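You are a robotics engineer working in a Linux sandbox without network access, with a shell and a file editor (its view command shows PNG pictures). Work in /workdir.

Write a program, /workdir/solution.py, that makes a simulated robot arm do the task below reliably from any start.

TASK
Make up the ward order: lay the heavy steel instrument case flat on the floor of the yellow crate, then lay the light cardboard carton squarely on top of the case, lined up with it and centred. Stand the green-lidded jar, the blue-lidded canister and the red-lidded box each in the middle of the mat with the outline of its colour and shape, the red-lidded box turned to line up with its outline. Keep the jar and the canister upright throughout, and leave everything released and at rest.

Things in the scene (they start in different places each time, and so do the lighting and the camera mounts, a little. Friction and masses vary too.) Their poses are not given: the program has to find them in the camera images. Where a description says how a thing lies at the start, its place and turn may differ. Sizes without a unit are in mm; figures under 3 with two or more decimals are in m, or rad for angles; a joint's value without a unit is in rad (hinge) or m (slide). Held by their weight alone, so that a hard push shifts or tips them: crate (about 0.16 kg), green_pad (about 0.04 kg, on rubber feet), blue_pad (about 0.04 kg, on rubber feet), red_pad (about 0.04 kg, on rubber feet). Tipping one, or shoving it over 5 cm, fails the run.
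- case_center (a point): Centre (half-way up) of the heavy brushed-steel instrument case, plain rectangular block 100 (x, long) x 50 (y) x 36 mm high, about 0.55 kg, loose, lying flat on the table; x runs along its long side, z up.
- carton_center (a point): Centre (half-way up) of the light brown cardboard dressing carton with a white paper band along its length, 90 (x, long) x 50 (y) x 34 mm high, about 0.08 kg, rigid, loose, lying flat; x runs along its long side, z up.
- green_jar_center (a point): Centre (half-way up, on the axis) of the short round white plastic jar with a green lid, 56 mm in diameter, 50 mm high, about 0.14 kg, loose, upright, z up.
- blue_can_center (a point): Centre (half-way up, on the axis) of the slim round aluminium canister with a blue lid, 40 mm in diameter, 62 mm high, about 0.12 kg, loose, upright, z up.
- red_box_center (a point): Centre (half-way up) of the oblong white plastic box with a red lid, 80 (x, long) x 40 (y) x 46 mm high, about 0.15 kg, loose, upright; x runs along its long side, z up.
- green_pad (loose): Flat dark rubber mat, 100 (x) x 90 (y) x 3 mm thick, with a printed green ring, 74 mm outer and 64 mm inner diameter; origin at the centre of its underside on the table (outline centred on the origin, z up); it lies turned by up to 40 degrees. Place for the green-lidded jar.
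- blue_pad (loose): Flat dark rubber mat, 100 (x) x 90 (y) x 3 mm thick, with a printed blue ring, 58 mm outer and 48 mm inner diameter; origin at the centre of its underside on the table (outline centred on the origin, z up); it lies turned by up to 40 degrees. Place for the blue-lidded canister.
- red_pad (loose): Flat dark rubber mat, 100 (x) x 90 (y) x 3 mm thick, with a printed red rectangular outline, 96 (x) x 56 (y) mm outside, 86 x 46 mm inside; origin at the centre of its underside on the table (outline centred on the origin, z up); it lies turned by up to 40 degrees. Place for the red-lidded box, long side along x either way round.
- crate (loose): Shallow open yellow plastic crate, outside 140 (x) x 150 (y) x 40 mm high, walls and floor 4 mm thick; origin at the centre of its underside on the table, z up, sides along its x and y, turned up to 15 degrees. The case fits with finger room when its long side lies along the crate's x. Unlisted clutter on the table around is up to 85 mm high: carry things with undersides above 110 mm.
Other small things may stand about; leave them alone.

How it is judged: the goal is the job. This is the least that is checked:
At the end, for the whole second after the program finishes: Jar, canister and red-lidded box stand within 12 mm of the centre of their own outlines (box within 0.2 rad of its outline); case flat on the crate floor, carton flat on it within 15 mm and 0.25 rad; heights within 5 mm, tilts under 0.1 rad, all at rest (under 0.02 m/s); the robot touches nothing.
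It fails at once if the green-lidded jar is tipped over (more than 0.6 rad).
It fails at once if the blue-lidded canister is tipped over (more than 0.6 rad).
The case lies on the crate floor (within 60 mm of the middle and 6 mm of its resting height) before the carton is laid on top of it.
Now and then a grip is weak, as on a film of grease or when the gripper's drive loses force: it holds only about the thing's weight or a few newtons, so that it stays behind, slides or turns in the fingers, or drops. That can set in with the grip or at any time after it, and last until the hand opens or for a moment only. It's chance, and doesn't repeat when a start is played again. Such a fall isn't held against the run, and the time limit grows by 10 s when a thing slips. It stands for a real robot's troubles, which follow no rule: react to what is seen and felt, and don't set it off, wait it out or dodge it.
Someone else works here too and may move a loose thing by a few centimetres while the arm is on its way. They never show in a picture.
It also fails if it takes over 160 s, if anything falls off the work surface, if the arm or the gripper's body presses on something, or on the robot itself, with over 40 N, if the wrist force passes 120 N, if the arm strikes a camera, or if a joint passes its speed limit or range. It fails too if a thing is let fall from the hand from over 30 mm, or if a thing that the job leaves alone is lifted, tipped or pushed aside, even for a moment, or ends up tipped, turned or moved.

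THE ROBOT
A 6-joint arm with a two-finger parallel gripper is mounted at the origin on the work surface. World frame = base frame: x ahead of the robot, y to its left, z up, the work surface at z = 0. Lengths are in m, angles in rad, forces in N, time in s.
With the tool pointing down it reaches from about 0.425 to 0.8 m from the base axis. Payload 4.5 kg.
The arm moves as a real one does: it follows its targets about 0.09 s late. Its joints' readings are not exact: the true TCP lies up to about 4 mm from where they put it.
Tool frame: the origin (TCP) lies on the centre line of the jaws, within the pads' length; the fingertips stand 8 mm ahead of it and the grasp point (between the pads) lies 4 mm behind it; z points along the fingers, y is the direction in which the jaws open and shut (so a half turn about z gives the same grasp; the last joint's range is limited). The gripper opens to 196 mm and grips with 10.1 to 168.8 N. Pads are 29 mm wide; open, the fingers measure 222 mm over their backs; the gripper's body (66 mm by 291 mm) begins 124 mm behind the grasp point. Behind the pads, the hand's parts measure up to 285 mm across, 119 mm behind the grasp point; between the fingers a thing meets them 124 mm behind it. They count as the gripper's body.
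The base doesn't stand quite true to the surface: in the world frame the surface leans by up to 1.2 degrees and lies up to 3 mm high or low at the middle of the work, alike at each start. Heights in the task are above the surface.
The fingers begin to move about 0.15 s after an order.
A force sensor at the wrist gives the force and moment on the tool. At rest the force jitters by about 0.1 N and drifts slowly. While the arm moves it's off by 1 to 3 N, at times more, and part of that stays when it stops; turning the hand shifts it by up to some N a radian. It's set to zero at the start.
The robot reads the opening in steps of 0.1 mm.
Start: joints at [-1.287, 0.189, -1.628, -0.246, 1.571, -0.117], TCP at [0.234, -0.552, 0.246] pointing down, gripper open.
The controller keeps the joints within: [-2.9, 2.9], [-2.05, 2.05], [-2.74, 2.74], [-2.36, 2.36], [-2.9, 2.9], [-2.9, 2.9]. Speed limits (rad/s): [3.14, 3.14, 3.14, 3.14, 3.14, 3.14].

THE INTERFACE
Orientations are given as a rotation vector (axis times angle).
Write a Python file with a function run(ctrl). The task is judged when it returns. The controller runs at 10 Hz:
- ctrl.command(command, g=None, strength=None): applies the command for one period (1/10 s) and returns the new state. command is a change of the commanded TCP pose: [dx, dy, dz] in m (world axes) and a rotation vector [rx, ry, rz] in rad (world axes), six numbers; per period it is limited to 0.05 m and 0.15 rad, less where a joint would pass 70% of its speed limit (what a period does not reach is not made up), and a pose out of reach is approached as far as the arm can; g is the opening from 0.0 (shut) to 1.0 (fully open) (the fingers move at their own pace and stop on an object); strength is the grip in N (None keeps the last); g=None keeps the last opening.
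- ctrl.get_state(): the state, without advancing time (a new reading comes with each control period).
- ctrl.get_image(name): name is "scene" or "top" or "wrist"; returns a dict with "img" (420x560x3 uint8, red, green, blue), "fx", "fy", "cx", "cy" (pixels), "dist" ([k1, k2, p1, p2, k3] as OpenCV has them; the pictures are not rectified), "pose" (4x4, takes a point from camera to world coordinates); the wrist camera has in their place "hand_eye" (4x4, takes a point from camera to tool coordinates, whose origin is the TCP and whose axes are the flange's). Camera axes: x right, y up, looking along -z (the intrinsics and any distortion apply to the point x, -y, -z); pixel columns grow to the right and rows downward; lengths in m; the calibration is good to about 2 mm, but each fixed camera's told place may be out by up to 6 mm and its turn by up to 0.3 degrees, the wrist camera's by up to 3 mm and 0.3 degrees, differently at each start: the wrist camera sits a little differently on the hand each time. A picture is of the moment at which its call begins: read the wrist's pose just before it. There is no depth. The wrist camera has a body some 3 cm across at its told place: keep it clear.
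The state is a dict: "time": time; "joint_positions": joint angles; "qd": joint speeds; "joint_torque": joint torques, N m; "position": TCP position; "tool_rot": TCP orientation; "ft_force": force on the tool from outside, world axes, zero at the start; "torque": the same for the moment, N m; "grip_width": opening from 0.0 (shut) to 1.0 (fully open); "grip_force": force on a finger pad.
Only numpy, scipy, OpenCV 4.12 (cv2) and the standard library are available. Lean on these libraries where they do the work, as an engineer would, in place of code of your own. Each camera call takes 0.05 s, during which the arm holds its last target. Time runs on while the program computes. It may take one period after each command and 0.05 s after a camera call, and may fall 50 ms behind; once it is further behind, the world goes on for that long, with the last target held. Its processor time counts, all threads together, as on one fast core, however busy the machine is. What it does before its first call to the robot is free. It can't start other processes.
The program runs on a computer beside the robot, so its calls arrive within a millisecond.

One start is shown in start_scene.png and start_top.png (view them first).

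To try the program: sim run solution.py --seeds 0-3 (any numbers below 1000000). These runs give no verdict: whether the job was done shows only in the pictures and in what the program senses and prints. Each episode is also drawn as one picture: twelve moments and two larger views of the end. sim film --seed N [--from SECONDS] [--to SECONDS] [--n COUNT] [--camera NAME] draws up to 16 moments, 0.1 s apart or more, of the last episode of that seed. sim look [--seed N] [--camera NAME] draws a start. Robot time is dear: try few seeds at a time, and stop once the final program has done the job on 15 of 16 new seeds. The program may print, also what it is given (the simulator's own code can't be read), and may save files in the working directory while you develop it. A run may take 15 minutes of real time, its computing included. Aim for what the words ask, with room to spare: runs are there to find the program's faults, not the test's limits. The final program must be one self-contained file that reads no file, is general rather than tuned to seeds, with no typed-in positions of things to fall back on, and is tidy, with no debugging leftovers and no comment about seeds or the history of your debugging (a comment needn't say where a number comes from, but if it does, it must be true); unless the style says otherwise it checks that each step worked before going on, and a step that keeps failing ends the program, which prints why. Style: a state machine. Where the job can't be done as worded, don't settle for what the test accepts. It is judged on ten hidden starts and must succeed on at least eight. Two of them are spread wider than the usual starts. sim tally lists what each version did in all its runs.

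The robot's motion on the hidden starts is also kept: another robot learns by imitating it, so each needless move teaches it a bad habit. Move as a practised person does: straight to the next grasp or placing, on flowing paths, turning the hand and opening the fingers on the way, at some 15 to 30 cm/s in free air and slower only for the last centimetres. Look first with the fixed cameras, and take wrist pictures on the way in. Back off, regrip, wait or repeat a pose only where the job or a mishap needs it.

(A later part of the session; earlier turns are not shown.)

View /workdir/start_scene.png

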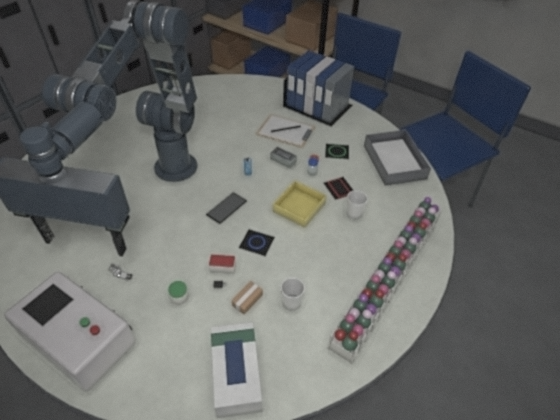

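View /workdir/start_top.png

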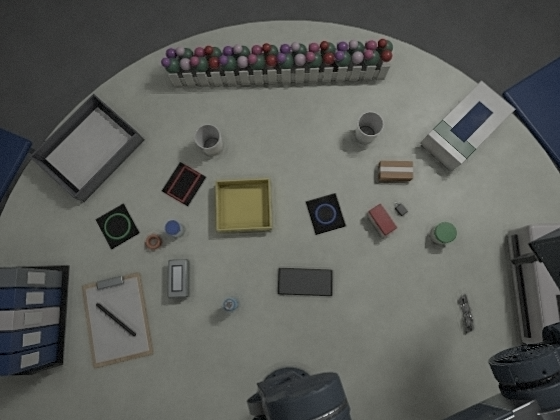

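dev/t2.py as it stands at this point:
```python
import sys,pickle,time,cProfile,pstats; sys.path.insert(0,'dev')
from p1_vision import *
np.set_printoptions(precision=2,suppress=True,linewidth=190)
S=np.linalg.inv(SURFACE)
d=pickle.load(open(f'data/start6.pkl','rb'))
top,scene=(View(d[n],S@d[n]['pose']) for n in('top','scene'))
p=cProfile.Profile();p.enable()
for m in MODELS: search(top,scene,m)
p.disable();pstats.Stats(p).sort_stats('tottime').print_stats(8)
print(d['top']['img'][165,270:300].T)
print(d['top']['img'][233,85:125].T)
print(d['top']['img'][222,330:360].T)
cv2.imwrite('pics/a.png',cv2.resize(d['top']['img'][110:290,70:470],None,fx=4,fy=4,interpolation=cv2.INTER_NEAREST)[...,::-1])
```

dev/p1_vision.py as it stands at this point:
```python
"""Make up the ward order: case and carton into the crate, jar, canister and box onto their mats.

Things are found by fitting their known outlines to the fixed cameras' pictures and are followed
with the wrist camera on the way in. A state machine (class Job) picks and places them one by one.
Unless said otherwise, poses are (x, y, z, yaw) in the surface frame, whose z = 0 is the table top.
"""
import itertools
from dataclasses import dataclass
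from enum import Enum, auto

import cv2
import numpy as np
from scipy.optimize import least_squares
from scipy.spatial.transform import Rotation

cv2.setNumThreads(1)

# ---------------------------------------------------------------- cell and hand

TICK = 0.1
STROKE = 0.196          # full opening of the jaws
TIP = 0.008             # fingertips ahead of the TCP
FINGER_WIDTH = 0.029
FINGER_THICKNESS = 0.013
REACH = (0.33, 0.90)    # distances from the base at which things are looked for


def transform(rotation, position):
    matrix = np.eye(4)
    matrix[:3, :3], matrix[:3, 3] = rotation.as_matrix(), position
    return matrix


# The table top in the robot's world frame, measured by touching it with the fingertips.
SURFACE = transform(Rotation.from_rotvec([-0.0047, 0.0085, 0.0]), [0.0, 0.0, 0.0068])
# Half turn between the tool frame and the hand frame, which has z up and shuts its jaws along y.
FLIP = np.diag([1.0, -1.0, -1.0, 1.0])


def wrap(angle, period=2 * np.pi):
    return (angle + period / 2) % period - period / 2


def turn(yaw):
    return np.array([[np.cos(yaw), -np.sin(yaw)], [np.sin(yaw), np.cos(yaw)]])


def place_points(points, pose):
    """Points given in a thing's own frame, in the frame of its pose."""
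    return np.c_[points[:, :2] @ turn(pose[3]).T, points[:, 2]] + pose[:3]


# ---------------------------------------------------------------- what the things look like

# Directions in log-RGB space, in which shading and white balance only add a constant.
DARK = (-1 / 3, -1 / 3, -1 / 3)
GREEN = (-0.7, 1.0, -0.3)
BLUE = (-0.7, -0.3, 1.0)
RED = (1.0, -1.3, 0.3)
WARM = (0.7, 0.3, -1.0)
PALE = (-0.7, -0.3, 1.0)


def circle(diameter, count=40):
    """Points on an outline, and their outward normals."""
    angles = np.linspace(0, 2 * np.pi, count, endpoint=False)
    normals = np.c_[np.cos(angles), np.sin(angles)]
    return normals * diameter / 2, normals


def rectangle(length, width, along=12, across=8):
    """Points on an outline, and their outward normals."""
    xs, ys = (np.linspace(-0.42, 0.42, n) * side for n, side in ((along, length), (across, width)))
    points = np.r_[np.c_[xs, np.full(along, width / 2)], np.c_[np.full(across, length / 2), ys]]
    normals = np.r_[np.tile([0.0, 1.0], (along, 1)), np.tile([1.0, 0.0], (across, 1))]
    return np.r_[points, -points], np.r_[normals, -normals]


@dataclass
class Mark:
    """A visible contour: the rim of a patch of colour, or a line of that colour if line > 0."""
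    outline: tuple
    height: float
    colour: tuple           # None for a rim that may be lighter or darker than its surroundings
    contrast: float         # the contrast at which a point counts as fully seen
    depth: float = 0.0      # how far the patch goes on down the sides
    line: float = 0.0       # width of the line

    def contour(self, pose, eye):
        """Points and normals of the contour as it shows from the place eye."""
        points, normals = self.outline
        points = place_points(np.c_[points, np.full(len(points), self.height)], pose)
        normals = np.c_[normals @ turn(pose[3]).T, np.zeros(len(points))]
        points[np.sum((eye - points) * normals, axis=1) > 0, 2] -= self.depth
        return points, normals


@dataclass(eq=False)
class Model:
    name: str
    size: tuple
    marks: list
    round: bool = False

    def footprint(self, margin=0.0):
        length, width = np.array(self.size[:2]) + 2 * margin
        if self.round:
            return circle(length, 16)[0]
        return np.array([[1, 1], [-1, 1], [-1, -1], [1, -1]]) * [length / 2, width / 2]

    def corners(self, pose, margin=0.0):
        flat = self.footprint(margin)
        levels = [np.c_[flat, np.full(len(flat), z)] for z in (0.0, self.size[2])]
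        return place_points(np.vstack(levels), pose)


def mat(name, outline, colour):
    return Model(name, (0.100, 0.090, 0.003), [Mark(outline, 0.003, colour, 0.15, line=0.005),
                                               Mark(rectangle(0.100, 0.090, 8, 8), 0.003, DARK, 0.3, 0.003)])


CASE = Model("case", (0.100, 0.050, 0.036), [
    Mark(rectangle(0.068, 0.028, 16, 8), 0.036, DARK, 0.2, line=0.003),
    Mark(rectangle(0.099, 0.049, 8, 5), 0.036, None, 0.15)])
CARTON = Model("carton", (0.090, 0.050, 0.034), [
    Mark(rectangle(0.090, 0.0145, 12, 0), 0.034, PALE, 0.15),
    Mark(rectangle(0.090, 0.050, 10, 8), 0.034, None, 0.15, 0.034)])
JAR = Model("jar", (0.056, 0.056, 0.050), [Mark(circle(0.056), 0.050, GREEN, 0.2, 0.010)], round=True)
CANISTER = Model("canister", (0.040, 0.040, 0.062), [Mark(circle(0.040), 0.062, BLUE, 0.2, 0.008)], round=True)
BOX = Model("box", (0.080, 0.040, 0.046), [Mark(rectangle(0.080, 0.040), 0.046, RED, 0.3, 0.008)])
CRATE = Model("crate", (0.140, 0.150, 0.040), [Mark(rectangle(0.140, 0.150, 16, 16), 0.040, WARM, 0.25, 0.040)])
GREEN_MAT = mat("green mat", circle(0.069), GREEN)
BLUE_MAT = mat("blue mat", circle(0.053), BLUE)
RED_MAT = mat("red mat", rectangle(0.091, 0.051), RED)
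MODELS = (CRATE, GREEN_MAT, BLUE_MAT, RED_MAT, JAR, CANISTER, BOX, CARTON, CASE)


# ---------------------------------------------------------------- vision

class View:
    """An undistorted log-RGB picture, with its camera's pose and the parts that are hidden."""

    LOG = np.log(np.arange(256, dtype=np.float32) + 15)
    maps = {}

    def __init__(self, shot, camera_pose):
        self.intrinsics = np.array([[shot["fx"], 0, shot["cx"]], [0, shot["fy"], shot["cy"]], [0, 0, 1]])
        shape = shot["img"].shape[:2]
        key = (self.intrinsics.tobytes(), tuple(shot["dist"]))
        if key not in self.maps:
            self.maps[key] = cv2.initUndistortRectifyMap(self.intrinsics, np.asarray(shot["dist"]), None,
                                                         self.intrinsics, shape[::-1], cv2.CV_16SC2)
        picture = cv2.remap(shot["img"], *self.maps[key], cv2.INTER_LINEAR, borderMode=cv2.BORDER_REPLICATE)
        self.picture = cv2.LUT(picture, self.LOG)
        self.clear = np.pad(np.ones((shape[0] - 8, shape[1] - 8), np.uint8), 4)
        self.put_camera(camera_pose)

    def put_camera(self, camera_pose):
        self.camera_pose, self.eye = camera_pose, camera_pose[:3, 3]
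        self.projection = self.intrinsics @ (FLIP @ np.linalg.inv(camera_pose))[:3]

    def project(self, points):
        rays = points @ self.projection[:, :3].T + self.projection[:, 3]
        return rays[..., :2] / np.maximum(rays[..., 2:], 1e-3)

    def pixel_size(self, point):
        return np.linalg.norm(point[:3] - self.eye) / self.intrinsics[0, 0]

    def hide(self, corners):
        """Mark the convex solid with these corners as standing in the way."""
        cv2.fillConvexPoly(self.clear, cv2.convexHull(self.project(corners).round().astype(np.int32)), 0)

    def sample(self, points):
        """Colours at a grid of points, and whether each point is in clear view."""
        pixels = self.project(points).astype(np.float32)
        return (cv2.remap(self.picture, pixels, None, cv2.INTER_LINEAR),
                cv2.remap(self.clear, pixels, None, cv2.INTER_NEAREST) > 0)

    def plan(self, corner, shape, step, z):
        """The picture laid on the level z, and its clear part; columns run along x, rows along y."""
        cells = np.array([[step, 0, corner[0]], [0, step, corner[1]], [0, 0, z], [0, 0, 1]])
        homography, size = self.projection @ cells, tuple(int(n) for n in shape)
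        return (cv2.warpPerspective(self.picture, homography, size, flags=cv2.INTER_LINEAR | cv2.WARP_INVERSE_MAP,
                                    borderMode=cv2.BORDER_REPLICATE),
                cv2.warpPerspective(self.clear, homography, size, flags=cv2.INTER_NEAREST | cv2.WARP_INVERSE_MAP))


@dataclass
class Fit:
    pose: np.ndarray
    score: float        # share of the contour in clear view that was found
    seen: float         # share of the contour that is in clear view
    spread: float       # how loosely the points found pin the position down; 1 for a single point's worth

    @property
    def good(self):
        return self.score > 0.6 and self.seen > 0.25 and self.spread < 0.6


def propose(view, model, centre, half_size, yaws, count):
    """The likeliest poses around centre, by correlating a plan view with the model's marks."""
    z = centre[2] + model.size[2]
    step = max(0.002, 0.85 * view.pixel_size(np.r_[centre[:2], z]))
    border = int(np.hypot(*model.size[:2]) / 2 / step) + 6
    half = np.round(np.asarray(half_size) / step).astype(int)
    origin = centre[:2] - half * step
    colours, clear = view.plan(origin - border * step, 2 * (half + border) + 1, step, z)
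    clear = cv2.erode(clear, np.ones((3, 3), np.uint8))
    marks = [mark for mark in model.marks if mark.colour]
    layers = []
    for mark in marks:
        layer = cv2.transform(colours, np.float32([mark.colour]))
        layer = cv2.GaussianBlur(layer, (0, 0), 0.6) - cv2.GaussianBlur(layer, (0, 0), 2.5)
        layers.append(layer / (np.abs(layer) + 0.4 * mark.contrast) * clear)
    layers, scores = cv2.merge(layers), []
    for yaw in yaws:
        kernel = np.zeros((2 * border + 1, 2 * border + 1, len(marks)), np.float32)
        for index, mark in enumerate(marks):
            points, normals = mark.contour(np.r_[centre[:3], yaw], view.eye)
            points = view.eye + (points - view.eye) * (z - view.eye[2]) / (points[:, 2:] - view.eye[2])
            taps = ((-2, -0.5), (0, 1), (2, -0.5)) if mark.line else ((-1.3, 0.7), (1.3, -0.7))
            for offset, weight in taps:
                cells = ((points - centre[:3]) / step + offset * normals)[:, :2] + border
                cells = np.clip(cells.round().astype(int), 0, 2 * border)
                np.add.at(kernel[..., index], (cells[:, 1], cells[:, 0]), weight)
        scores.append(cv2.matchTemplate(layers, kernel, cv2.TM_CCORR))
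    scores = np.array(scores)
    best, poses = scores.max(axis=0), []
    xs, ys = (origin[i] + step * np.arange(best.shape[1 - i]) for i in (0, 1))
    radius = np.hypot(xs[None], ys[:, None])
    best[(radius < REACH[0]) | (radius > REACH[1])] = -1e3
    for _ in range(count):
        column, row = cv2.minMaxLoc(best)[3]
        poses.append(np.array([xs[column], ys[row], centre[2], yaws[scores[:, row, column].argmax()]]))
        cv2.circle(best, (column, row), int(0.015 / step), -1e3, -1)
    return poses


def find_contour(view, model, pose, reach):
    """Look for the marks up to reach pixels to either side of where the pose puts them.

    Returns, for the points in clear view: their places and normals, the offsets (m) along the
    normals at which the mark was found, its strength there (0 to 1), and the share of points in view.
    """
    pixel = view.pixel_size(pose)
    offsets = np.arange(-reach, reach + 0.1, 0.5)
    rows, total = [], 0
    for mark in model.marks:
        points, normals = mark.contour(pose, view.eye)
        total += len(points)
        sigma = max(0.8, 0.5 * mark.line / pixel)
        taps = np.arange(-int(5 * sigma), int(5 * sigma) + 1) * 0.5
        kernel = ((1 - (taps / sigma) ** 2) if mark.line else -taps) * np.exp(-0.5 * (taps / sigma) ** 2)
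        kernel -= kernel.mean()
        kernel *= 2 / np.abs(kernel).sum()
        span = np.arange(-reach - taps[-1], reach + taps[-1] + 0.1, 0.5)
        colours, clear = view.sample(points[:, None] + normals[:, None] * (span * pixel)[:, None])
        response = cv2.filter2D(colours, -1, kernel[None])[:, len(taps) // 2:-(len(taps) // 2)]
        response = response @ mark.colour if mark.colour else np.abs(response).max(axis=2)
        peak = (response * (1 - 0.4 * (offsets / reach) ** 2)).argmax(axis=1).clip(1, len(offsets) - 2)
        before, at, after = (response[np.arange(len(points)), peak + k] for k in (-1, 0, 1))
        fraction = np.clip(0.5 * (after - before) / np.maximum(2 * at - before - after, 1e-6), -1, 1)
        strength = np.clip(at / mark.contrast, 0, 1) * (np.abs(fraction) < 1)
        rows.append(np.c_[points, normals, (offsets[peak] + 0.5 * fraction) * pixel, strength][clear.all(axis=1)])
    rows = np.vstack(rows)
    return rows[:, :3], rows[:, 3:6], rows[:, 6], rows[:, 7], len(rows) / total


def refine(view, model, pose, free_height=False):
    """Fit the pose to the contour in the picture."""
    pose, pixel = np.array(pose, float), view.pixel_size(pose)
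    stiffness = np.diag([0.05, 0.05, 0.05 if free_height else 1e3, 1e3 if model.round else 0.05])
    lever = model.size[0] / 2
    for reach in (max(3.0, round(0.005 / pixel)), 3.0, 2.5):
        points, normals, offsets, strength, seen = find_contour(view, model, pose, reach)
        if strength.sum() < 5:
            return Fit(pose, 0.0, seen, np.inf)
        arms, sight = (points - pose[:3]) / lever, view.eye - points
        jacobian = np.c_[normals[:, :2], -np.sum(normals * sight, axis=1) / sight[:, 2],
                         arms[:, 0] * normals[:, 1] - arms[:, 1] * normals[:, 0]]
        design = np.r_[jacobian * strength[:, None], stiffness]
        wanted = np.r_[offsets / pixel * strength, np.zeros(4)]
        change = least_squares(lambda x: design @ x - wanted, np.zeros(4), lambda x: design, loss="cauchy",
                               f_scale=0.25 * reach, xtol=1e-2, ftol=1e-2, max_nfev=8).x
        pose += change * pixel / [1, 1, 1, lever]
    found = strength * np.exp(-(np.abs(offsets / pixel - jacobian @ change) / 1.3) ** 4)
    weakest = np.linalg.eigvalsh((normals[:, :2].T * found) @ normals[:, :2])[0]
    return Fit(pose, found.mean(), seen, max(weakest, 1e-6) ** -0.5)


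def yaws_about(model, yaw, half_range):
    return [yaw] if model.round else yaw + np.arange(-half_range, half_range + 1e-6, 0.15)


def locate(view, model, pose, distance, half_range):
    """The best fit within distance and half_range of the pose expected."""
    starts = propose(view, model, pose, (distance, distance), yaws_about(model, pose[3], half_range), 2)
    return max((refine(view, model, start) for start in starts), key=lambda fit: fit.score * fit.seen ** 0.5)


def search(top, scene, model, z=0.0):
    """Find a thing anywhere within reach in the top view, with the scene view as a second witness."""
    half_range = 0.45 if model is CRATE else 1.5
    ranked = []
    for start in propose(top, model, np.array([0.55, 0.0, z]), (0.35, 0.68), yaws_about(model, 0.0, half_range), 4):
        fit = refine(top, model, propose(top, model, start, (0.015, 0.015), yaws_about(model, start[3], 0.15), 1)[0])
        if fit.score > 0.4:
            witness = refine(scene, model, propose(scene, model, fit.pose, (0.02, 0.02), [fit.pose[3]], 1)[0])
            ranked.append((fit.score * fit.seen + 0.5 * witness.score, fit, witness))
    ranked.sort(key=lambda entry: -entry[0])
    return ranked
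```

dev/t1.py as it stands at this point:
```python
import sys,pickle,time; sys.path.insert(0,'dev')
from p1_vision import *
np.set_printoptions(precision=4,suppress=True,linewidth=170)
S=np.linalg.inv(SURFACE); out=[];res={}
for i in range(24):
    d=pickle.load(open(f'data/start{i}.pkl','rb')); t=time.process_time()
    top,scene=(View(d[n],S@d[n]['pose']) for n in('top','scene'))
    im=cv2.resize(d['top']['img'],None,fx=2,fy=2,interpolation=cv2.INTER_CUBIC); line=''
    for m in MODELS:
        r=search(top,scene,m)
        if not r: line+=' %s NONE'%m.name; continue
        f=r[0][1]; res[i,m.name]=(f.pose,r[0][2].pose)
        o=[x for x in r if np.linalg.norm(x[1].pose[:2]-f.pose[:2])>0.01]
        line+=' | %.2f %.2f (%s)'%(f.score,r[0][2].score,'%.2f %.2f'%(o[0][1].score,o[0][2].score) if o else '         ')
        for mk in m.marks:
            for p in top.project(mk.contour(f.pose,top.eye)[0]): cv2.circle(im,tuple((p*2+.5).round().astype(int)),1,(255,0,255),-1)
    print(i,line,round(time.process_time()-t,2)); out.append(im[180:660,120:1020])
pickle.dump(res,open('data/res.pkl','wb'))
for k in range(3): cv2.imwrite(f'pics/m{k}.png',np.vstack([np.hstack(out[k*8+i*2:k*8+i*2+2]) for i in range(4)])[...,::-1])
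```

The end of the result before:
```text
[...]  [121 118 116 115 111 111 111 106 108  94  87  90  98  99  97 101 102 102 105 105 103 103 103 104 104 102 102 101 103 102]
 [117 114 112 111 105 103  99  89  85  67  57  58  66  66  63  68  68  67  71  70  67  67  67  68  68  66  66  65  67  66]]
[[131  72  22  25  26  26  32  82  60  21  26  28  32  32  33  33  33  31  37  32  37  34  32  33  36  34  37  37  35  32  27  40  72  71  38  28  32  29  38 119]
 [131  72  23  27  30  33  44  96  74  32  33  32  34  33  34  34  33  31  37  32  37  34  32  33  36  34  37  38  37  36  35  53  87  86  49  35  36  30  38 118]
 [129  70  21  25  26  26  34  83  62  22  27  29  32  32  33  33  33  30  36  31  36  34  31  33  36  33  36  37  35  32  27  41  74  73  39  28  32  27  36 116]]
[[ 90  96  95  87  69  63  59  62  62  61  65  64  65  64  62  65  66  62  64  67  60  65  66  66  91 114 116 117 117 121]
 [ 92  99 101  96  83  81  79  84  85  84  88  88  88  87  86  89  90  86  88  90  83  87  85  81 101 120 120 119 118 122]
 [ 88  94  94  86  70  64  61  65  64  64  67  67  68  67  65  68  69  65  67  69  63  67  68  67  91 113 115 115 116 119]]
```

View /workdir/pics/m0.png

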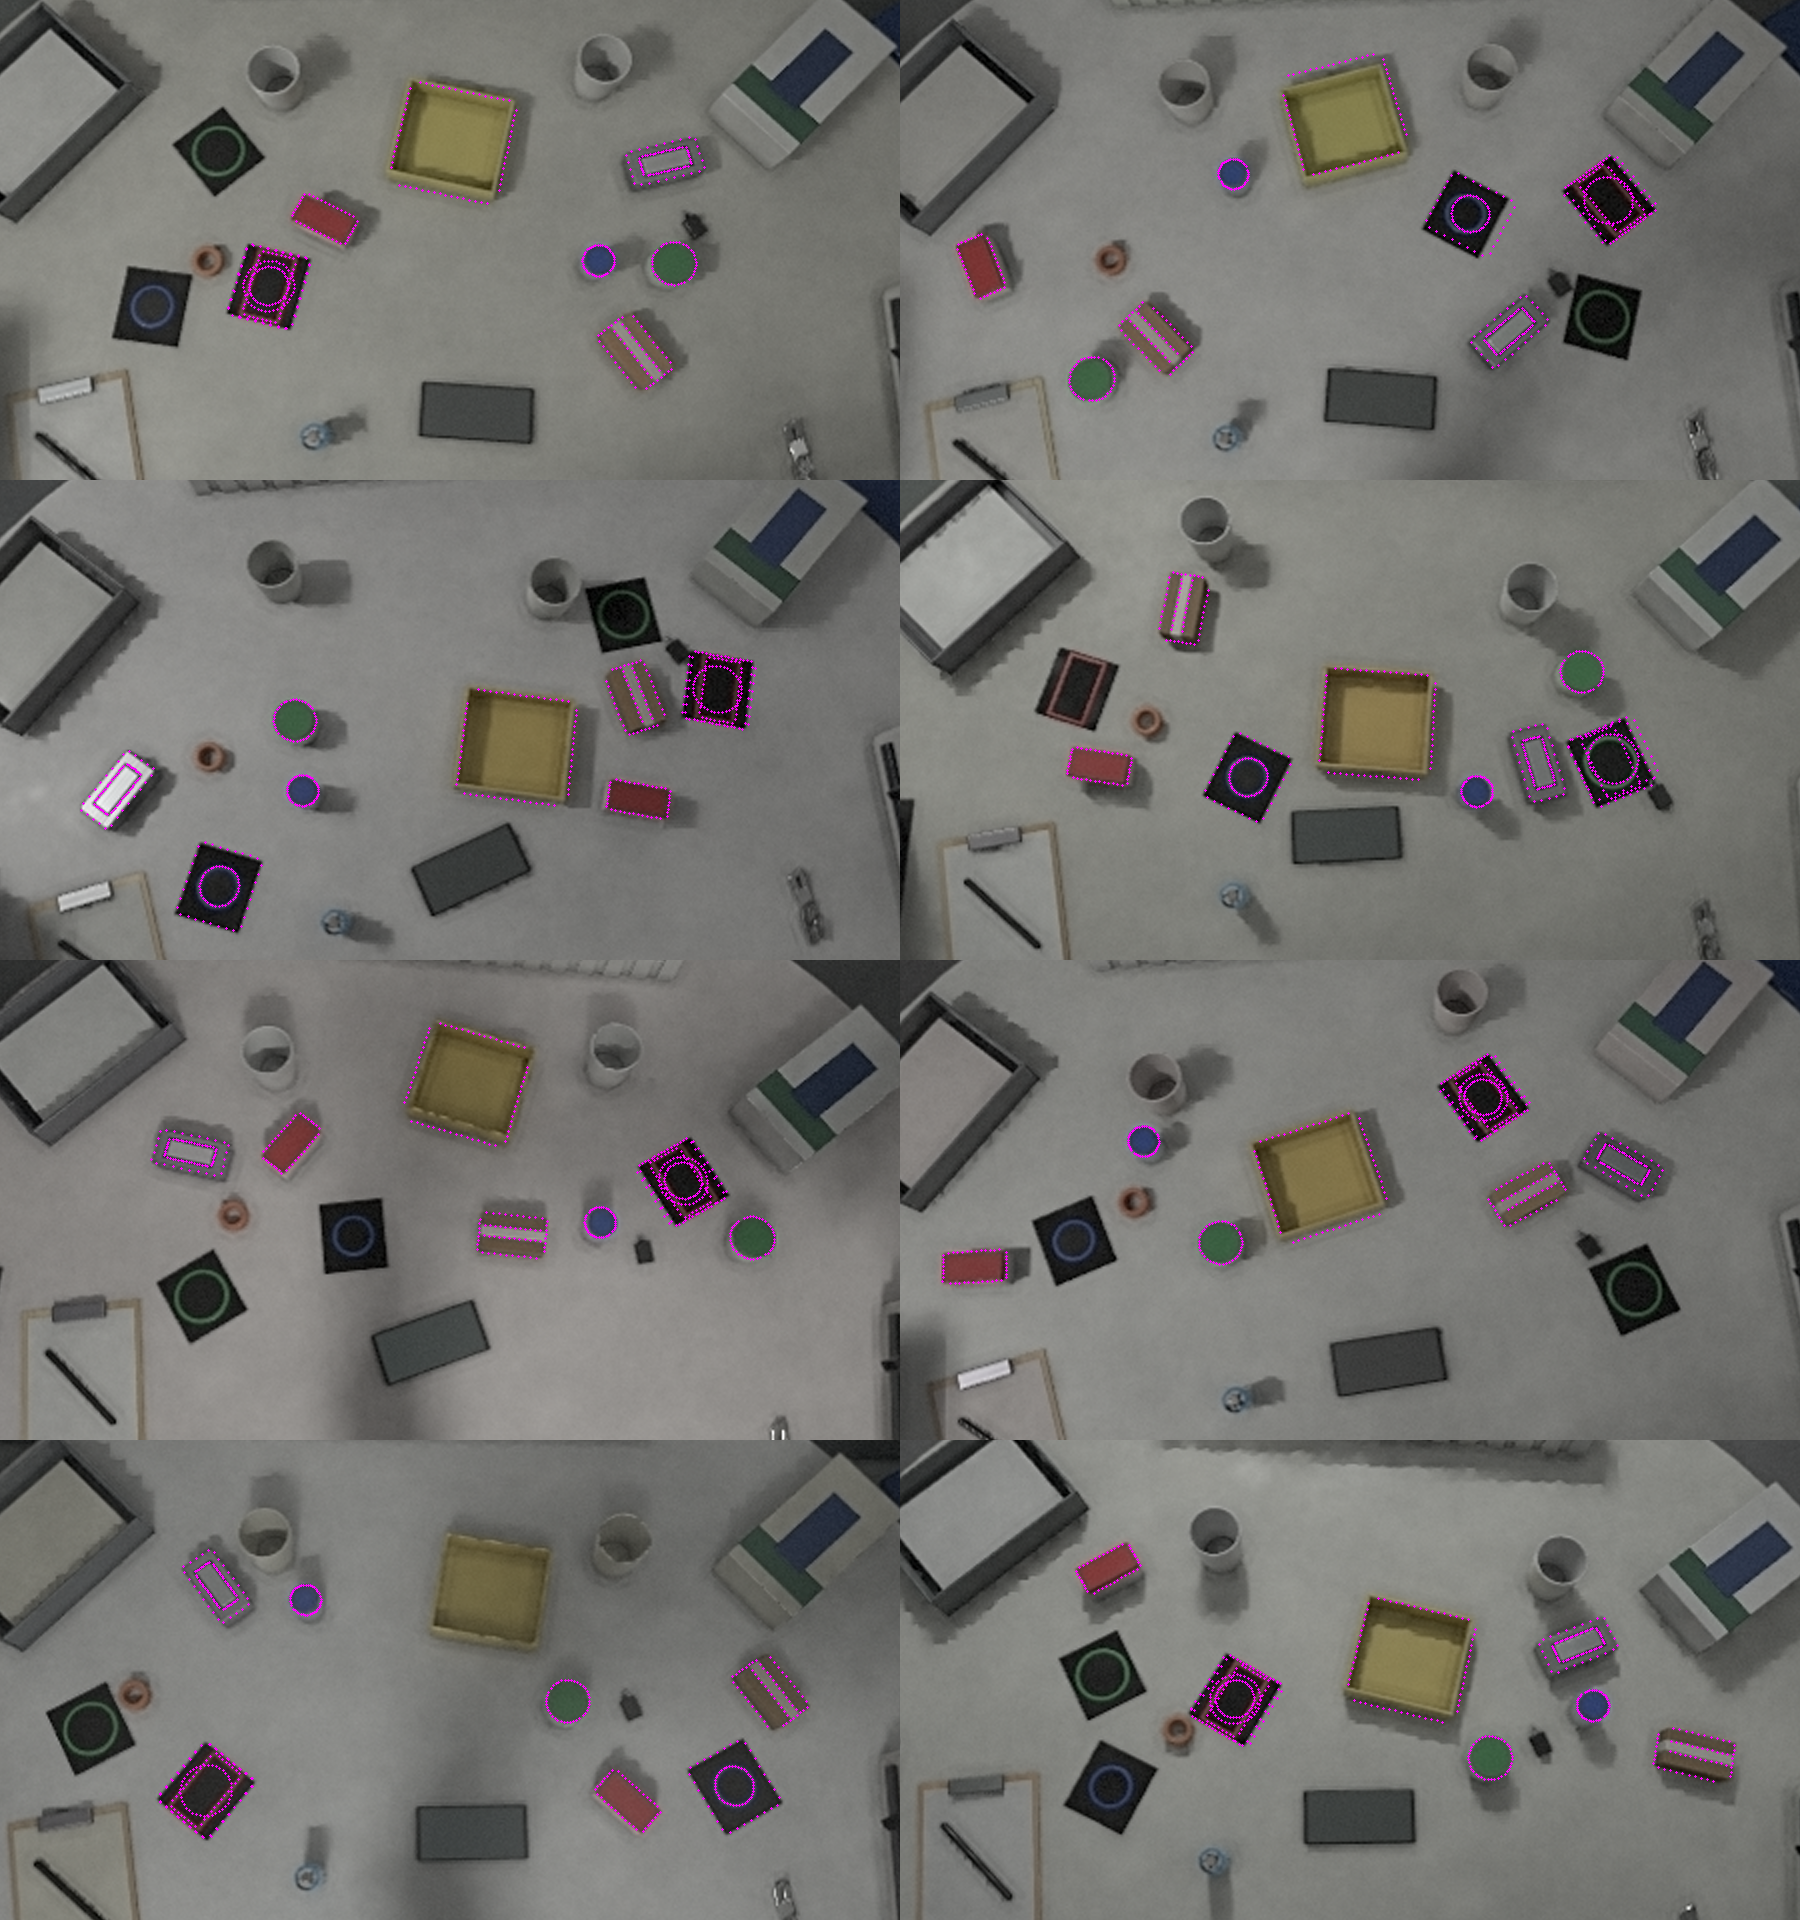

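```bash
cd /workdir; python3 - <<'E'
import cv2,numpy as np,time,scipy.fft as F
cv2.setNumThreads(1)
for sh,k in(((340,620),61),((140,140),61),((70,70),55)):
  a=np.random.rand(*sh).astype('f4');b=np.random.rand(k,k).astype('f4')
  def T(f):
    f();t=time.process_time()
    for i in range(20):f()
    return round((time.process_time()-t)*50,2)
  s=[F.next_fast_len(n,True) for n in sh];A=F.rfft2(a,s)
  print(T(lambda:cv2.matchTemplate(a,b,cv2.TM_CCORR)),T(lambda:cv2.filter2D(a,-1,b)),T(lambda:F.irfft2(A*F.rfft2(b,s),s)))
E
```

```text
2.18 57.59 1.91
0.43 7.53 0.16
2.61 4.73 0.07
```

```bash
cd /workdir; python3 - <<'E'
s=open('dev/p1_vision.py').read()
def rep(a,b):
    global s
    assert a in s,a
    s=s.replace(a,b)
a=s.index('# Directions in log-RGB');b=s.index('def circle')
s=s[:a]+'''# Directions in the space of View.picture: (log brightness, red - green, blue - green).
LIGHT = (1.0, 0.0, 0.0)
DARK = (-1.0, 0.0, 0.0)
GREEN = (0.0, -0.7, -0.5)
BLUE = (0.0, -0.3, 1.0)
RED = (0.0, 1.0, 0.2)
YELLOW = (0.0, 0.0, -1.0)
PAPER = (0.5, -0.5, 0.5)


'''+s[b:]
rep('''def mat(name, outline, colour):
    return Model(name, (0.100, 0.090, 0.003), [Mark(outline, 0.003, colour, 0.15, line=0.005),
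                                               Mark(rectangle(0.100, 0.090, 8, 8), 0.003, DARK, 0.3, 0.003)])''',
'''def mat(name, outline, colour):
    return Model(name, (0.100, 0.090, 0.003), [
        Mark(outline, 0.003, tuple(np.add(LIGHT, colour)), 0.25, line=0.005),
        Mark(rectangle(0.100, 0.090, 8, 8), 0.003, DARK, 0.3, 0.003)])''')
rep('0.034, PALE, 0.15','0.034, PAPER, 0.12')
rep('GREEN, 0.2,','GREEN, 0.06,');rep('BLUE, 0.2,','BLUE, 0.06,');rep('RED, 0.3,','RED, 0.12,');rep('WARM, 0.25,','YELLOW, 0.08,')
rep('''An undistorted log-RGB picture, with''','''An undistorted, white-balanced picture, with''')
rep('''    LOG = np.log(np.arange(256, dtype=np.float32) + 15)
''','')
rep('''        self.picture = cv2.LUT(picture, self.LOG)
''','''        table = np.percentile(picture[40:280:6, 100:460:6].reshape(-1, 3), 60, axis=0)
        mixing = np.array([[0.3, 0.59, 0.11], [1, -1, 0], [0, -1, 1]]) / np.maximum(table, 10)
        self.picture = cv2.transform(picture.astype(np.float32), mixing)
        self.picture[..., 0] = np.log(self.picture[..., 0] + 0.12)
''')
rep('''    layers, scores = cv2.merge(layers), []
''','''    shape = [fft.next_fast_len(n, True) for n in clear.shape]
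    spectra, scores = fft.rfft2(np.array(layers), shape), []
''')
rep('np.zeros((2 * border + 1, 2 * border + 1, len(marks)), np.float32)','np.zeros((len(marks), 2 * border + 1, 2 * border + 1), np.float32)')
rep('kernel[..., index]','kernel[index]')
rep('''        scores.append(cv2.matchTemplate(layers, kernel, cv2.TM_CCORR))
''','''        correlation = fft.irfft2(np.sum(spectra * fft.rfft2(kernel, shape).conj(), axis=0), shape)
        scores.append(correlation[:2 * half[1] + 1, :2 * half[0] + 1])
''')
rep('from scipy.optimize','from scipy import fft\nfrom scipy.optimize')
rep('''        sigma = max(0.8, 0.5 * mark.line / pixel)
''','''        blur = 1.4 if mark.colour and not mark.colour[0] else 0.8   # the cameras blur hue more than brightness
        sigma = max(blur, 0.5 * mark.line / pixel)
''')
open('dev/p1_vision.py','w').write(s)
E
python3 dev/t1.py
```

```text
0  | 1.00 0.94 (0.50 0.88) | 1.00 0.52 (0.55 0.44) | 1.00 0.59 (0.65 0.52) | 0.96 0.64 (0.56 0.44) | 0.97 0.62 (         ) | 0.63 0.46 (0.66 0.31) | 0.99 0.66 (0.49 0.22) | 0.95 0.89 (         ) | 0.86 0.87 (0.59 0.87) 1.26
1  | 1.00 0.89 (0.57 0.90) | 0.99 0.93 (0.57 0.40) | 0.99 0.86 (0.67 0.58) | 0.95 0.76 (0.56 0.50) | 0.94 0.47 (         ) | 0.68 0.47 (         ) | 0.99 0.73 (0.50 0.28) | 0.90 0.72 (         ) | 0.87 0.73 (0.59 0.44) 1.2
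2  | 0.97 0.61 (0.45 0.65) | 1.00 0.93 (0.59 0.38) | 0.99 0.68 (0.72 0.55) | 0.90 0.70 (0.52 0.69) | 0.87 0.43 (         ) | 0.72 0.50 (0.60 0.44) | 0.99 0.70 (0.47 0.41) | 0.90 0.95 (0.44 0.37) | 0.98 0.62 (0.58 0.10) 1.18
3  | 0.98 0.72 (0.56 0.72) | 0.98 0.92 (0.49 0.37) | 0.99 0.63 (0.63 0.44) | 0.95 0.55 (0.57 0.43) | 0.96 0.57 (         ) | 0.55 0.50 (0.61 0.38) | 0.99 0.82 (0.49 0.23) | 0.78 0.90 (0.58 0.56) | 0.98 0.65 (0.48 0.17) 1.23
4  | 0.97 0.89 (0.49 0.88) | 0.99 0.66 (0.59 0.47) | 0.99 0.63 (0.68 0.53) | 0.93 0.62 (0.58 0.46) | 0.75 0.51 (         ) | 0.57 0.46 (0.61 0.39) | 0.99 0.89 (0.50 0.26) | 0.92 0.96 (0.41 0.36) | 0.77 0.52 (0.56 0.37) 1.27
5  | 0.79 0.87 (0.51 0.83) | 0.99 0.89 (0.57 0.43) | 0.99 0.63 (0.67 0.57) | 0.94 0.72 (0.55 0.38) | 0.89 0.96 (         ) | 0.60 0.55 (0.51 0.47) | 0.99 0.76 (0.47 0.25) | 0.88 0.94 (0.50 0.35) | 0.84 0.69 (0.53 0.06) 1.25
6  | 1.00 0.68 (0.51 0.61) | 1.00 0.63 (0.54 0.39) | 0.99 0.92 (0.66 0.47) | 0.90 0.59 (         ) | 0.96 0.53 (         ) | 0.64 0.51 (0.67 0.43) | 1.00 0.70 (0.50 0.28) | 0.92 0.96 (         ) | 0.95 0.39 (0.47 0.24) 1.22
7  | 0.85 0.80 (0.47 0.80) | 0.99 0.64 (0.57 0.45) | 0.99 0.60 (0.68 0.53) | 0.96 0.63 (0.49 0.63) | 0.59 0.56 (         ) | 0.66 0.64 (         ) | 0.98 0.82 (0.49 0.27) | 0.95 0.92 (0.73 0.92) | 0.94 0.80 (0.46 0.39) 1.23
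8  | 1.00 0.74 (0.51 0.74) | 1.00 0.82 (0.54 0.37) | 0.99 0.54 (0.66 0.45) | 0.96 0.53 (0.58 0.38) | 0.96 0.41 (         ) | 0.70 0.53 (0.49 0.49) | 1.00 0.85 (0.49 0.00) | 0.91 0.93 (         ) | 0.87 0.53 (0.62 0.12) 1.11
9  | 0.97 0.77 (0.58 0.35) | 1.00 0.91 (0.54 0.41) | 1.00 0.64 (0.68 0.58) | 0.88 0.75 (0.56 0.44) | 0.98 0.52 (         ) | 0.73 0.51 (0.70 0.45) | 0.99 0.83 (0.49 0.19) | 0.81 0.90 (0.47 0.36) | 0.86 0.55 (0.45 0.55) 1.21
10  | 0.99 0.68 (0.62 0.70) | 1.00 0.79 (0.56 0.43) | 1.00 0.50 (0.68 0.55) | 0.93 0.71 (         ) | 0.97 0.56 (         ) | 0.65 0.49 (0.57 0.54) | 0.99 0.78 (0.48 0.25) | 0.83 0.95 (         ) | 0.90 0.40 (0.44 0.24) 1.14
11  | 1.00 0.89 (0.55 0.92) | 0.99 0.79 (0.57 0.47) | 0.99 0.79 (0.66 0.58) | 0.89 0.74 (0.59 0.47) | 0.96 0.44 (         ) | 0.73 0.71 (0.68 0.39) | 0.98 0.69 (0.47 0.42) | 0.92 0.76 (0.42 0.36) | 0.86 0.52 (0.53 0.36) 1.17
12  | 0.97 0.85 (0.47 0.79) | 0.99 0.90 (0.55 0.34) | 0.99 0.60 (0.66 0.47) | 0.95 0.60 (0.56 0.39) | 0.87 0.53 (         ) | 0.74 0.56 (0.56 0.51) | 1.00 0.86 (0.49 0.32) | 0.45 0.34 (0.41 0.25) | 0.96 0.40 (0.63 0.19) 1.25
13  | 0.94 0.61 (0.52 0.65) | 1.00 0.71 (0.54 0.38) | 1.00 0.82 (0.66 0.52) | 0.90 0.68 (         ) | 0.95 0.47 (         ) | 0.98 0.47 (0.66 0.30) | 1.00 0.87 (0.47 0.41) | 0.81 0.92 (0.43 0.39) | 0.99 0.38 (0.50 0.45) 1.23
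14  | 0.99 0.86 (0.52 0.91) | 0.99 0.69 (0.53 0.39) | 0.99 0.64 (0.68 0.44) | 0.97 0.47 (0.57 0.46) | 0.96 0.65 (         ) | 0.64 0.52 (0.60 0.54) | 0.99 0.98 (0.49 0.17) | 0.76 0.97 (0.40 0.37) | 0.92 0.47 (0.65 0.08) 1.29
15  | 0.90 0.65 (0.60 0.67) | 1.00 0.72 (0.54 0.41) | 1.00 0.83 (0.66 0.56) | 0.93 0.69 (0.56 0.46) | 0.96 0.42 (         ) | 0.76 0.54 (0.71 0.39) | 0.99 0.92 (0.44 0.43) | 0.87 0.73 (0.68 0.93) | 0.97 0.60 (0.50 0.21) 1.28
16  | 0.87 0.73 (0.44 0.73) | 0.99 0.88 (0.45 0.29) | 0.99 0.70 (0.68 0.44) | 0.95 0.50 (0.58 0.39) | 0.89 0.59 (         ) | 0.62 0.51 (0.61 0.52) | 0.99 0.82 (0.49 0.21) | 0.93 0.83 (         ) | 0.90 0.76 (0.51 0.31) 1.21
17  | 0.99 0.88 (0.65 0.92) | 1.00 0.89 (0.53 0.36) | 0.99 0.72 (0.65 0.53) | 0.88 0.68 (0.56 0.48) | 0.98 0.56 (         ) | 0.62 0.47 (         ) | 0.99 0.72 (0.48 0.17) | 0.82 0.90 (0.74 0.90) | 0.76 0.69 (0.43 0.29) 1.29
18  | 0.97 0.75 (0.50 0.77) | 0.99 0.92 (0.55 0.41) | 0.99 0.63 (0.68 0.45) | 0.86 0.50 (0.56 0.39) | 0.90 0.46 (         ) | 0.96 0.48 (0.71 0.52) | 0.99 0.72 (0.50 0.00) | 0.92 0.90 (0.42 0.34) | 0.89 0.50 (         ) 1.56
19  | 1.00 0.84 (0.53 0.83) | 1.00 0.94 (0.53 0.39) | 0.96 0.60 (0.67 0.54) | 0.93 0.64 (0.49 0.64) | 0.77 0.45 (         ) | 0.59 0.51 (0.52 0.56) | 0.99 0.71 (0.49 0.31) | 0.85 0.89 (         ) | 0.85 0.49 (0.47 0.24) 1.42
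20  | 0.98 0.85 (0.47 0.80) | 1.00 0.95 (0.56 0.35) | 0.90 0.75 (0.70 0.43) | 0.94 0.46 (         ) | 0.96 0.54 (         ) | 0.74 0.55 (0.67 0.36) | 1.00 0.97 (0.47 0.14) | 0.88 0.62 (         ) | 0.83 0.48 (0.45 0.15) 1.51
21  | 0.70 0.69 (0.54 0.69) | 1.00 0.93 (0.52 0.34) | 0.95 0.63 (0.63 0.47) | 0.88 0.58 (0.53 0.41) | 0.97 0.46 (         ) | 0.68 0.53 (0.67 0.42) | 0.99 0.95 (0.42 0.26) | 0.97 0.78 (0.41 0.37) | 0.84 0.65 (0.45 0.10) 2.47
22  | 0.98 0.77 (0.50 0.28) | 0.99 0.86 (0.57 0.47) | 1.00 0.63 (0.67 0.54) | 0.92 0.65 (         ) | 0.94 0.62 (         ) | 0.57 0.47 (         ) | 0.99 0.95 (0.49 0.37) | 0.81 0.89 (         ) | 0.98 0.48 (0.53 0.26) 1.41
23  | 0.97 0.89 (0.49 0.87) | 1.00 0.80 (0.52 0.42) | 1.00 0.65 (0.67 0.52) | 0.93 0.62 (0.57 0.38) | 0.95 0.70 (         ) | 0.71 0.49 (0.56 0.42) | 1.00 0.97 (0.49 0.37) | 0.89 0.92 (0.42 0.33) | 0.95 0.49 (0.63 0.07) 1.2
```

```bash
cd /workdir; python3 - <<'E'
s=open('dev/p1_vision.py').read()
def rep(a,b):
    global s
    assert a in s,a
    s=s.replace(a,b)
rep('''        peak = (response * (1 - 0.4 * (offsets / reach) ** 2)).argmax(axis=1).clip(1, len(offsets) - 2)
''','''        crests = (response[:, 1:-1] >= np.maximum(response[:, :-2], response[:, 2:])) * response[:, 1:-1]
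        peak = 1 + (crests * (1 - 0.4 * (offsets[1:-1] / reach) ** 2)).argmax(axis=1)
''')
open('dev/p1_vision.py','w').write(s)
E
python3 dev/t1.py | head -14; cat > dev/t2.py <<'E'
import sys,pickle,time,cProfile,pstats; sys.path.insert(0,'dev')
from p1_vision import *
np.set_printoptions(precision=1,suppress=True,linewidth=190)
S=np.linalg.inv(SURFACE)
res=pickle.load(open('data/res.pkl','rb'))
for i in (3,7):
  d=pickle.load(open(f'data/start{i}.pkl','rb'))
  top,scene=(View(d[n],S@d[n]['pose']) for n in('top','scene'))
  for m in (CANISTER,JAR):
    for v,k in((top,0),(scene,1)):
      p=res[i,m.name][k]; r=find_contour(v,m,p,4);print(m.name,k,r[2][::2]*1000,r[3].mean())
for m in MODELS: print(m.name,np.median([(res[i,m.name][1]-res[i,m.name][0])*1000 for i in range(24)],0))
E
python3 dev/t2.py
```

```text
0  | 1.00 0.97 (0.51 0.97) | 1.00 0.52 (0.56 0.44) | 1.00 0.60 (0.66 0.53) | 0.96 0.65 (0.56 0.44) | 0.97 0.84 (         ) | 0.86 0.55 (0.68 0.36) | 0.99 0.66 (0.49 0.22) | 0.95 0.90 (0.41 0.30) | 0.94 0.87 (0.67 0.87) 1.39
1  | 1.00 0.98 (0.58 0.98) | 0.99 0.93 (0.58 0.41) | 0.99 0.88 (0.69 0.57) | 0.95 0.76 (0.55 0.50) | 0.94 0.56 (         ) | 0.87 0.51 (         ) | 0.99 0.97 (0.50 0.28) | 0.90 0.73 (         ) | 0.89 0.73 (0.60 0.46) 1.28
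2  | 0.97 0.71 (0.46 0.71) | 1.00 0.93 (0.60 0.40) | 0.99 0.68 (0.72 0.56) | 0.93 0.71 (0.52 0.71) | 0.88 0.49 (         ) | 0.87 0.54 (0.74 0.54) | 0.99 0.88 (0.47 0.43) | 0.90 0.95 (0.45 0.39) | 0.98 0.63 (0.59 0.11) 1.43
3  | 0.99 0.81 (0.59 0.81) | 0.98 0.92 (0.55 0.38) | 0.99 0.66 (0.69 0.45) | 0.99 0.57 (0.58 0.44) | 0.96 0.84 (         ) | 0.87 0.51 (0.68 0.51) | 0.99 0.90 (0.49 0.26) | 0.94 0.88 (0.62 0.58) | 0.98 0.66 (0.49 0.17) 1.18
4  | 0.99 0.95 (0.50 0.95) | 0.99 0.70 (0.60 0.48) | 0.99 0.64 (0.68 0.53) | 0.94 0.63 (0.58 0.46) | 0.88 0.61 (         ) | 0.79 0.53 (0.66 0.48) | 0.99 0.94 (0.50 0.26) | 0.92 0.96 (0.43 0.51) | 0.87 0.53 (0.57 0.40) 1.21
5  | 0.85 0.94 (0.51 0.94) | 0.99 0.89 (0.58 0.42) | 0.99 0.64 (0.67 0.58) | 0.94 0.74 (0.56 0.38) | 0.85 0.98 (         ) | 0.68 0.63 (0.67 0.56) | 0.99 0.87 (0.49 0.25) | 0.88 0.94 (0.49 0.50) | 0.85 0.70 (0.54 0.08) 1.22
6  | 1.00 0.82 (0.51 0.82) | 1.00 0.63 (0.55 0.43) | 0.99 0.93 (0.66 0.51) | 0.90 0.59 (         ) | 0.96 0.67 (         ) | 0.89 0.53 (0.70 0.57) | 1.00 0.90 (0.50 0.29) | 0.92 0.96 (         ) | 0.95 0.40 (0.49 0.28) 1.31
7  | 0.94 0.86 (0.42 0.86) | 0.99 0.64 (0.60 0.46) | 0.99 0.61 (0.68 0.53) | 0.98 0.63 (0.50 0.63) | 0.91 0.79 (         ) | 0.85 0.81 (0.40 0.00) | 0.98 0.90 (0.49 0.31) | 0.95 0.94 (0.74 0.94) | 0.95 0.80 (0.48 0.39) 1.29
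8  | 1.00 0.83 (0.52 0.83) | 1.00 0.83 (0.57 0.39) | 0.99 0.54 (0.68 0.46) | 0.97 0.54 (0.58 0.39) | 0.97 0.60 (         ) | 0.73 0.63 (0.63 0.54) | 1.00 0.93 (0.49 0.16) | 0.92 0.93 (         ) | 0.90 0.53 (0.64 0.12) 1.23
9  | 0.99 0.91 (0.58 0.38) | 1.00 0.91 (0.56 0.41) | 1.00 0.64 (0.68 0.58) | 0.89 0.75 (0.57 0.45) | 0.98 0.65 (         ) | 0.77 0.58 (0.77 0.51) | 0.99 0.91 (0.49 0.20) | 0.82 0.90 (0.48 0.53) | 0.93 0.56 (0.47 0.56) 1.17
10  | 0.99 0.74 (0.62 0.75) | 1.00 0.79 (0.58 0.43) | 1.00 0.51 (0.68 0.55) | 0.94 0.72 (         ) | 0.97 0.74 (         ) | 0.81 0.59 (0.70 0.54) | 0.99 0.87 (0.48 0.25) | 0.86 0.95 (0.41 0.39) | 0.92 0.41 (0.44 0.27) 1.22
11  | 1.00 0.97 (0.57 0.97) | 0.99 0.81 (0.58 0.47) | 0.99 0.80 (0.67 0.59) | 0.92 0.74 (0.61 0.48) | 0.96 0.55 (         ) | 0.76 0.72 (0.83 0.50) | 0.98 0.87 (0.47 0.43) | 0.93 0.76 (0.44 0.38) | 0.91 0.52 (0.57 0.37) 1.19
12  | 0.99 0.95 (0.53 0.95) | 0.99 0.90 (0.56 0.34) | 0.99 0.62 (0.66 0.48) | 0.95 0.62 (0.56 0.40) | 0.94 0.70 (         ) | 0.77 0.62 (0.67 0.66) | 1.00 0.98 (0.49 0.32) | 0.45 0.36 (0.41 0.31) | 0.96 0.40 (0.65 0.20) 1.17
13  | 0.97 0.82 (0.59 0.82) | 1.00 0.72 (0.55 0.36) | 1.00 0.83 (0.66 0.53) | 0.90 0.68 (         ) | 0.95 0.57 (         ) | 0.98 0.63 (0.71 0.34) | 1.00 0.93 (0.48 0.41) | 0.82 0.92 (0.44 0.40) | 0.98 0.40 (0.54 0.46) 1.19
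canister 0 [-2.3 -2.3 -2.  -1.9 -1.8 -1.4 -1.2 -1.7 -1.6 -1.6 -1.4 -1.5 -1.5 -2.  -2.5 -2.6 -2.9 -2.9 -2.9 -2.9] 1.0
canister 1 [ -4.3  -5.1  -6.4  -8.   -9.3 -10.4  -9.7 -10.   -8.1  -5.8  -4.2  -2.7  -1.5  -0.8  -0.4   0.2   0.8  -0.2  -1.3  -2. ] 1.0
jar 0 [-1.7 -1.5 -1.1 -1.4 -2.1 -1.3 -1.4 -1.1 -1.8 -2.2 -2.  -1.8 -1.4 -1.  -1.3 -1.4 -1.9 -1.4 -2.  -1.4] 1.0
jar 1 [-3.5 -3.4 -3.1 -3.4 -3.1 -3.1 -2.6 -2.5 -1.4 -1.4 -1.1 -1.5 -1.2 -1.5 -2.1 -2.3 -2.4 -2.8 -3.4 -3.1] 1.0
canister 0 [-2.3 -2.4 -1.9 -1.6 -1.4 -1.3 -1.2 -1.7 -1.8 -1.2 -1.3 -1.5 -1.4 -2.1 -2.6 -2.9 -3.4 -3.3 -3.5 -3.4] 1.0
canister 1 [-2.8 -3.8 -4.1 -5.  -4.5 -3.8 -3.  -1.9 -0.7 -0.8 -1.5 -0.4 -1.  -0.9 -0.9 -1.1 -1.5 -2.  -0.5 -1.2] 1.0
jar 0 [-1.4 -1.6 -1.2 -1.5 -1.9 -2.3 -2.4 -2.2 -2.6 -2.8 -3.  -1.9 -1.5 -1.6 -1.7 -1.7 -1.3 -1.4 -1.1 -1.1] 1.0
jar 1 [-2.1 -1.6 -0.9 -1.  -0.8 -1.3 -1.2 -1.8 -1.8 -3.7 -3.1 -3.6 -3.4 -4.5 -4.6 -4.5 -4.5 -2.1 -2.2 -1.7] 1.0
crate [-2.8  1.7 -0.  -2. ]
green mat [-0.9  2.6 -0.   1. ]
blue mat [-1.5  1.1 -0.   2.3]
red mat [-0.5  0.5 -0.  -0.3]
jar [-0.6  1.6 -0.   0. ]
canister [ 0.6  5.2 -0.   0. ]
box [ 0.3  0.5 -0.   1.9]
carton [-0.8 -1.6 -0.   2.8]
case [ 0.2 -0.7  0.  -1.9]
```

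```bash
cd /workdir; cat > dev/t2.py <<'E'
import sys,pickle,time,cProfile,pstats; sys.path.insert(0,'dev')
from p1_vision import *
np.set_printoptions(precision=3,suppress=True,linewidth=190)
S=np.linalg.inv(SURFACE)
for i in range(24):
  d=pickle.load(open(f'data/start{i}.pkl','rb'))
  top,scene=(View(d[n],S@d[n]['pose']) for n in('top','scene'))
  print(i,[(f.pose[:2],round(f.score,2),top.sample(f.pose[None,None,:3]+[0,0,.062])[0].ravel()) for _,f,w in search(top,scene,CANISTER)][:2])
  if i==12:
    print([(f.pose,f.score) for _,f,w in search(top,scene,CARTON)]); print(d['top']['img'][162,110:145].T); print(propose(top, CARTON, np.array([0.55, 0.0, 0]), (0.35, 0.68), yaws_about(CARTON, 0.0, 1.5), 8))
E
python3 dev/t2.py
```

```text
0 [(array([ 0.471, -0.222]), np.float64(0.86), array([-0.418, -0.111,  0.366], dtype=float32)), (array([0.197, 0.614]), np.float64(0.68), array([-0.936, -0.063,  0.139], dtype=float32))]
1 [(array([0.598, 0.14 ]), np.float64(0.87), array([-0.445, -0.129,  0.367], dtype=float32))]
2 [(array([0.43 , 0.177]), np.float64(0.87), array([-0.447, -0.086,  0.315], dtype=float32)), (array([0.29 , 0.613]), np.float64(0.74), array([-0.992, -0.047,  0.104], dtype=float32))]
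3 [(array([ 0.394, -0.17 ]), np.float64(0.87), array([-0.506, -0.097,  0.323], dtype=float32)), (array([0.285, 0.606]), np.float64(0.68), array([-0.761, -0.04 ,  0.115], dtype=float32))]
4 [(array([ 0.492, -0.21 ]), np.float64(0.79), array([-0.363, -0.121,  0.318], dtype=float32)), (array([0.285, 0.611]), np.float64(0.66), array([-0.415, -0.087,  0.184], dtype=float32))]
5 [(array([0.285, 0.609]), np.float64(0.68), array([-0.994, -0.055,  0.132], dtype=float32)), (array([0.605, 0.245]), np.float64(0.67), array([-0.47 , -0.118,  0.375], dtype=float32))]
6 [(array([0.615, 0.17 ]), np.float64(0.89), array([-0.317, -0.085,  0.297], dtype=float32)), (array([0.282, 0.609]), np.float64(0.7), array([-0.537, -0.06 ,  0.123], dtype=float32))]
7 [(array([ 0.504, -0.327]), np.float64(0.85), array([-0.488, -0.108,  0.35 ], dtype=float32)), (array([0.303, 0.405]), np.float64(0.4), array([0.099, 0.004, 0.022], dtype=float32))]
8 [(array([0.284, 0.607]), np.float64(0.73), array([-0.672, -0.057,  0.153], dtype=float32)), (array([ 0.512, -0.44 ]), np.float64(0.63), array([-0.599, -0.086,  0.297], dtype=float32))]
9 [(array([0.292, 0.613]), np.float64(0.77), array([-0.919, -0.051,  0.124], dtype=float32)), (array([0.199, 0.613]), np.float64(0.77), array([-0.944, -0.059,  0.124], dtype=float32))]
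10 [(array([0.282, 0.338]), np.float64(0.81), array([-0.213, -0.104,  0.357], dtype=float32)), (array([0.287, 0.613]), np.float64(0.7), array([-0.711, -0.046,  0.122], dtype=float32))]
11 [(array([0.276, 0.609]), np.float64(0.76), array([-0.512, -0.077,  0.191], dtype=float32)), (array([ 0.508, -0.482]), np.float64(0.83), array([-0.4  , -0.131,  0.416], dtype=float32))]
12 [(array([0.284, 0.614]), np.float64(0.77), array([-0.641, -0.073,  0.164], dtype=float32)), (array([ 0.566, -0.397]), np.float64(0.67), array([-0.227, -0.098,  0.391], dtype=float32))]
[(array([ 0.467,  0.215,  0.   , -1.332]), np.float64(0.4546420811587749)), (array([ 0.352, -0.367, -0.   , -1.061]), np.float64(0.4054604410639671)), (array([ 0.573,  0.248, -0.   , -1.347]), np.float64(0.4187026357395929))]
[[ 66  64  65  62  56  50  67  87  96  92  94  99 103 107 107 110 116 113 116 116 117 117 118 119 120 118 118 120 118 120 119 118 116 115 115]
 [ 70  67  69  65  59  53  69  89  98  95  97 102 105 109 110 112 119 116 119 119 120 119 121 122 123 121 120 122 121 123 122 120 118 118 117]
 [ 68  66  67  63  57  51  67  87  95  91  93  98 102 106 106 109 115 112 115 114 116 115 117 118 118 117 116 118 117 119 118 116 114 114 113]]
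[array([ 0.466,  0.221,  0.   , -1.35 ]), array([ 0.573,  0.242,  0.   , -1.35 ]), array([ 0.355, -0.37 ,  0.   , -1.05 ]), array([0.624, 0.614, 0.   , 0.75 ]), array([ 0.552,  0.405,  0.   , -0.   ]), array([0.636, 0.626, 0.   , 0.75 ]), array([0.611, 0.598, 0.   , 0.9  ]), array([ 0.368, -0.161,  0.   ,  0.3  ])]
13 [(array([0.442, 0.431]), np.float64(0.98), array([ 0.154, -0.049,  0.172], dtype=float32)), (array([0.199, 0.617]), np.float64(0.71), array([-0.961, -0.043,  0.104], dtype=float32))]
14 [(array([ 0.414, -0.362]), np.float64(0.84), array([-0.452, -0.108,  0.321], dtype=float32)), (array([0.278, 0.615]), np.float64(0.69), array([-0.716, -0.073,  0.153], dtype=float32))]
15 [(array([ 0.354, -0.292]), np.float64(0.94), array([-0.255, -0.069,  0.282], dtype=float32)), (array([0.283, 0.614]), np.float64(0.74), array([-0.593, -0.046,  0.108], dtype=float32))]
16 [(array([ 0.493, -0.315]), np.float64(0.74), array([-0.275, -0.116,  0.409], dtype=float32)), (array([0.279, 0.605]), np.float64(0.69), array([-0.581, -0.085,  0.202], dtype=float32))]
17 [(array([ 0.612, -0.155]), np.float64(0.87), array([-0.426, -0.083,  0.269], dtype=float32))]
18 [(array([ 0.426, -0.362]), np.float64(0.96), array([-0.43 , -0.151,  0.419], dtype=float32)), (array([0.285, 0.611]), np.float64(0.76), array([-0.559, -0.055,  0.147], dtype=float32))]
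19 [(array([ 0.526, -0.359]), np.float64(0.66), array([-0.282, -0.111,  0.327], dtype=float32)), (array([0.288, 0.614]), np.float64(0.68), array([-0.661, -0.077,  0.147], dtype=float32))]
20 [(array([0.283, 0.606]), np.float64(0.82), array([-0.549, -0.076,  0.184], dtype=float32)), (array([ 0.518, -0.291]), np.float64(0.88), array([-0.336, -0.052,  0.233], dtype=float32))]
21 [(array([0.608, 0.272]), np.float64(0.86), array([-0.15 , -0.049,  0.207], dtype=float32)), (array([0.29, 0.62]), np.float64(0.7), array([-0.654, -0.035,  0.096], dtype=float32))]
22 [(array([0.388, 0.269]), np.float64(0.7), array([-0.411, -0.106,  0.349], dtype=float32))]
23 [(array([ 0.44 , -0.174]), np.float64(0.74), array([-0.343, -0.112,  0.38 ], dtype=float32)), (array([0.287, 0.609]), np.float64(0.79), array([-0.671, -0.076,  0.156], dtype=float32))]
```

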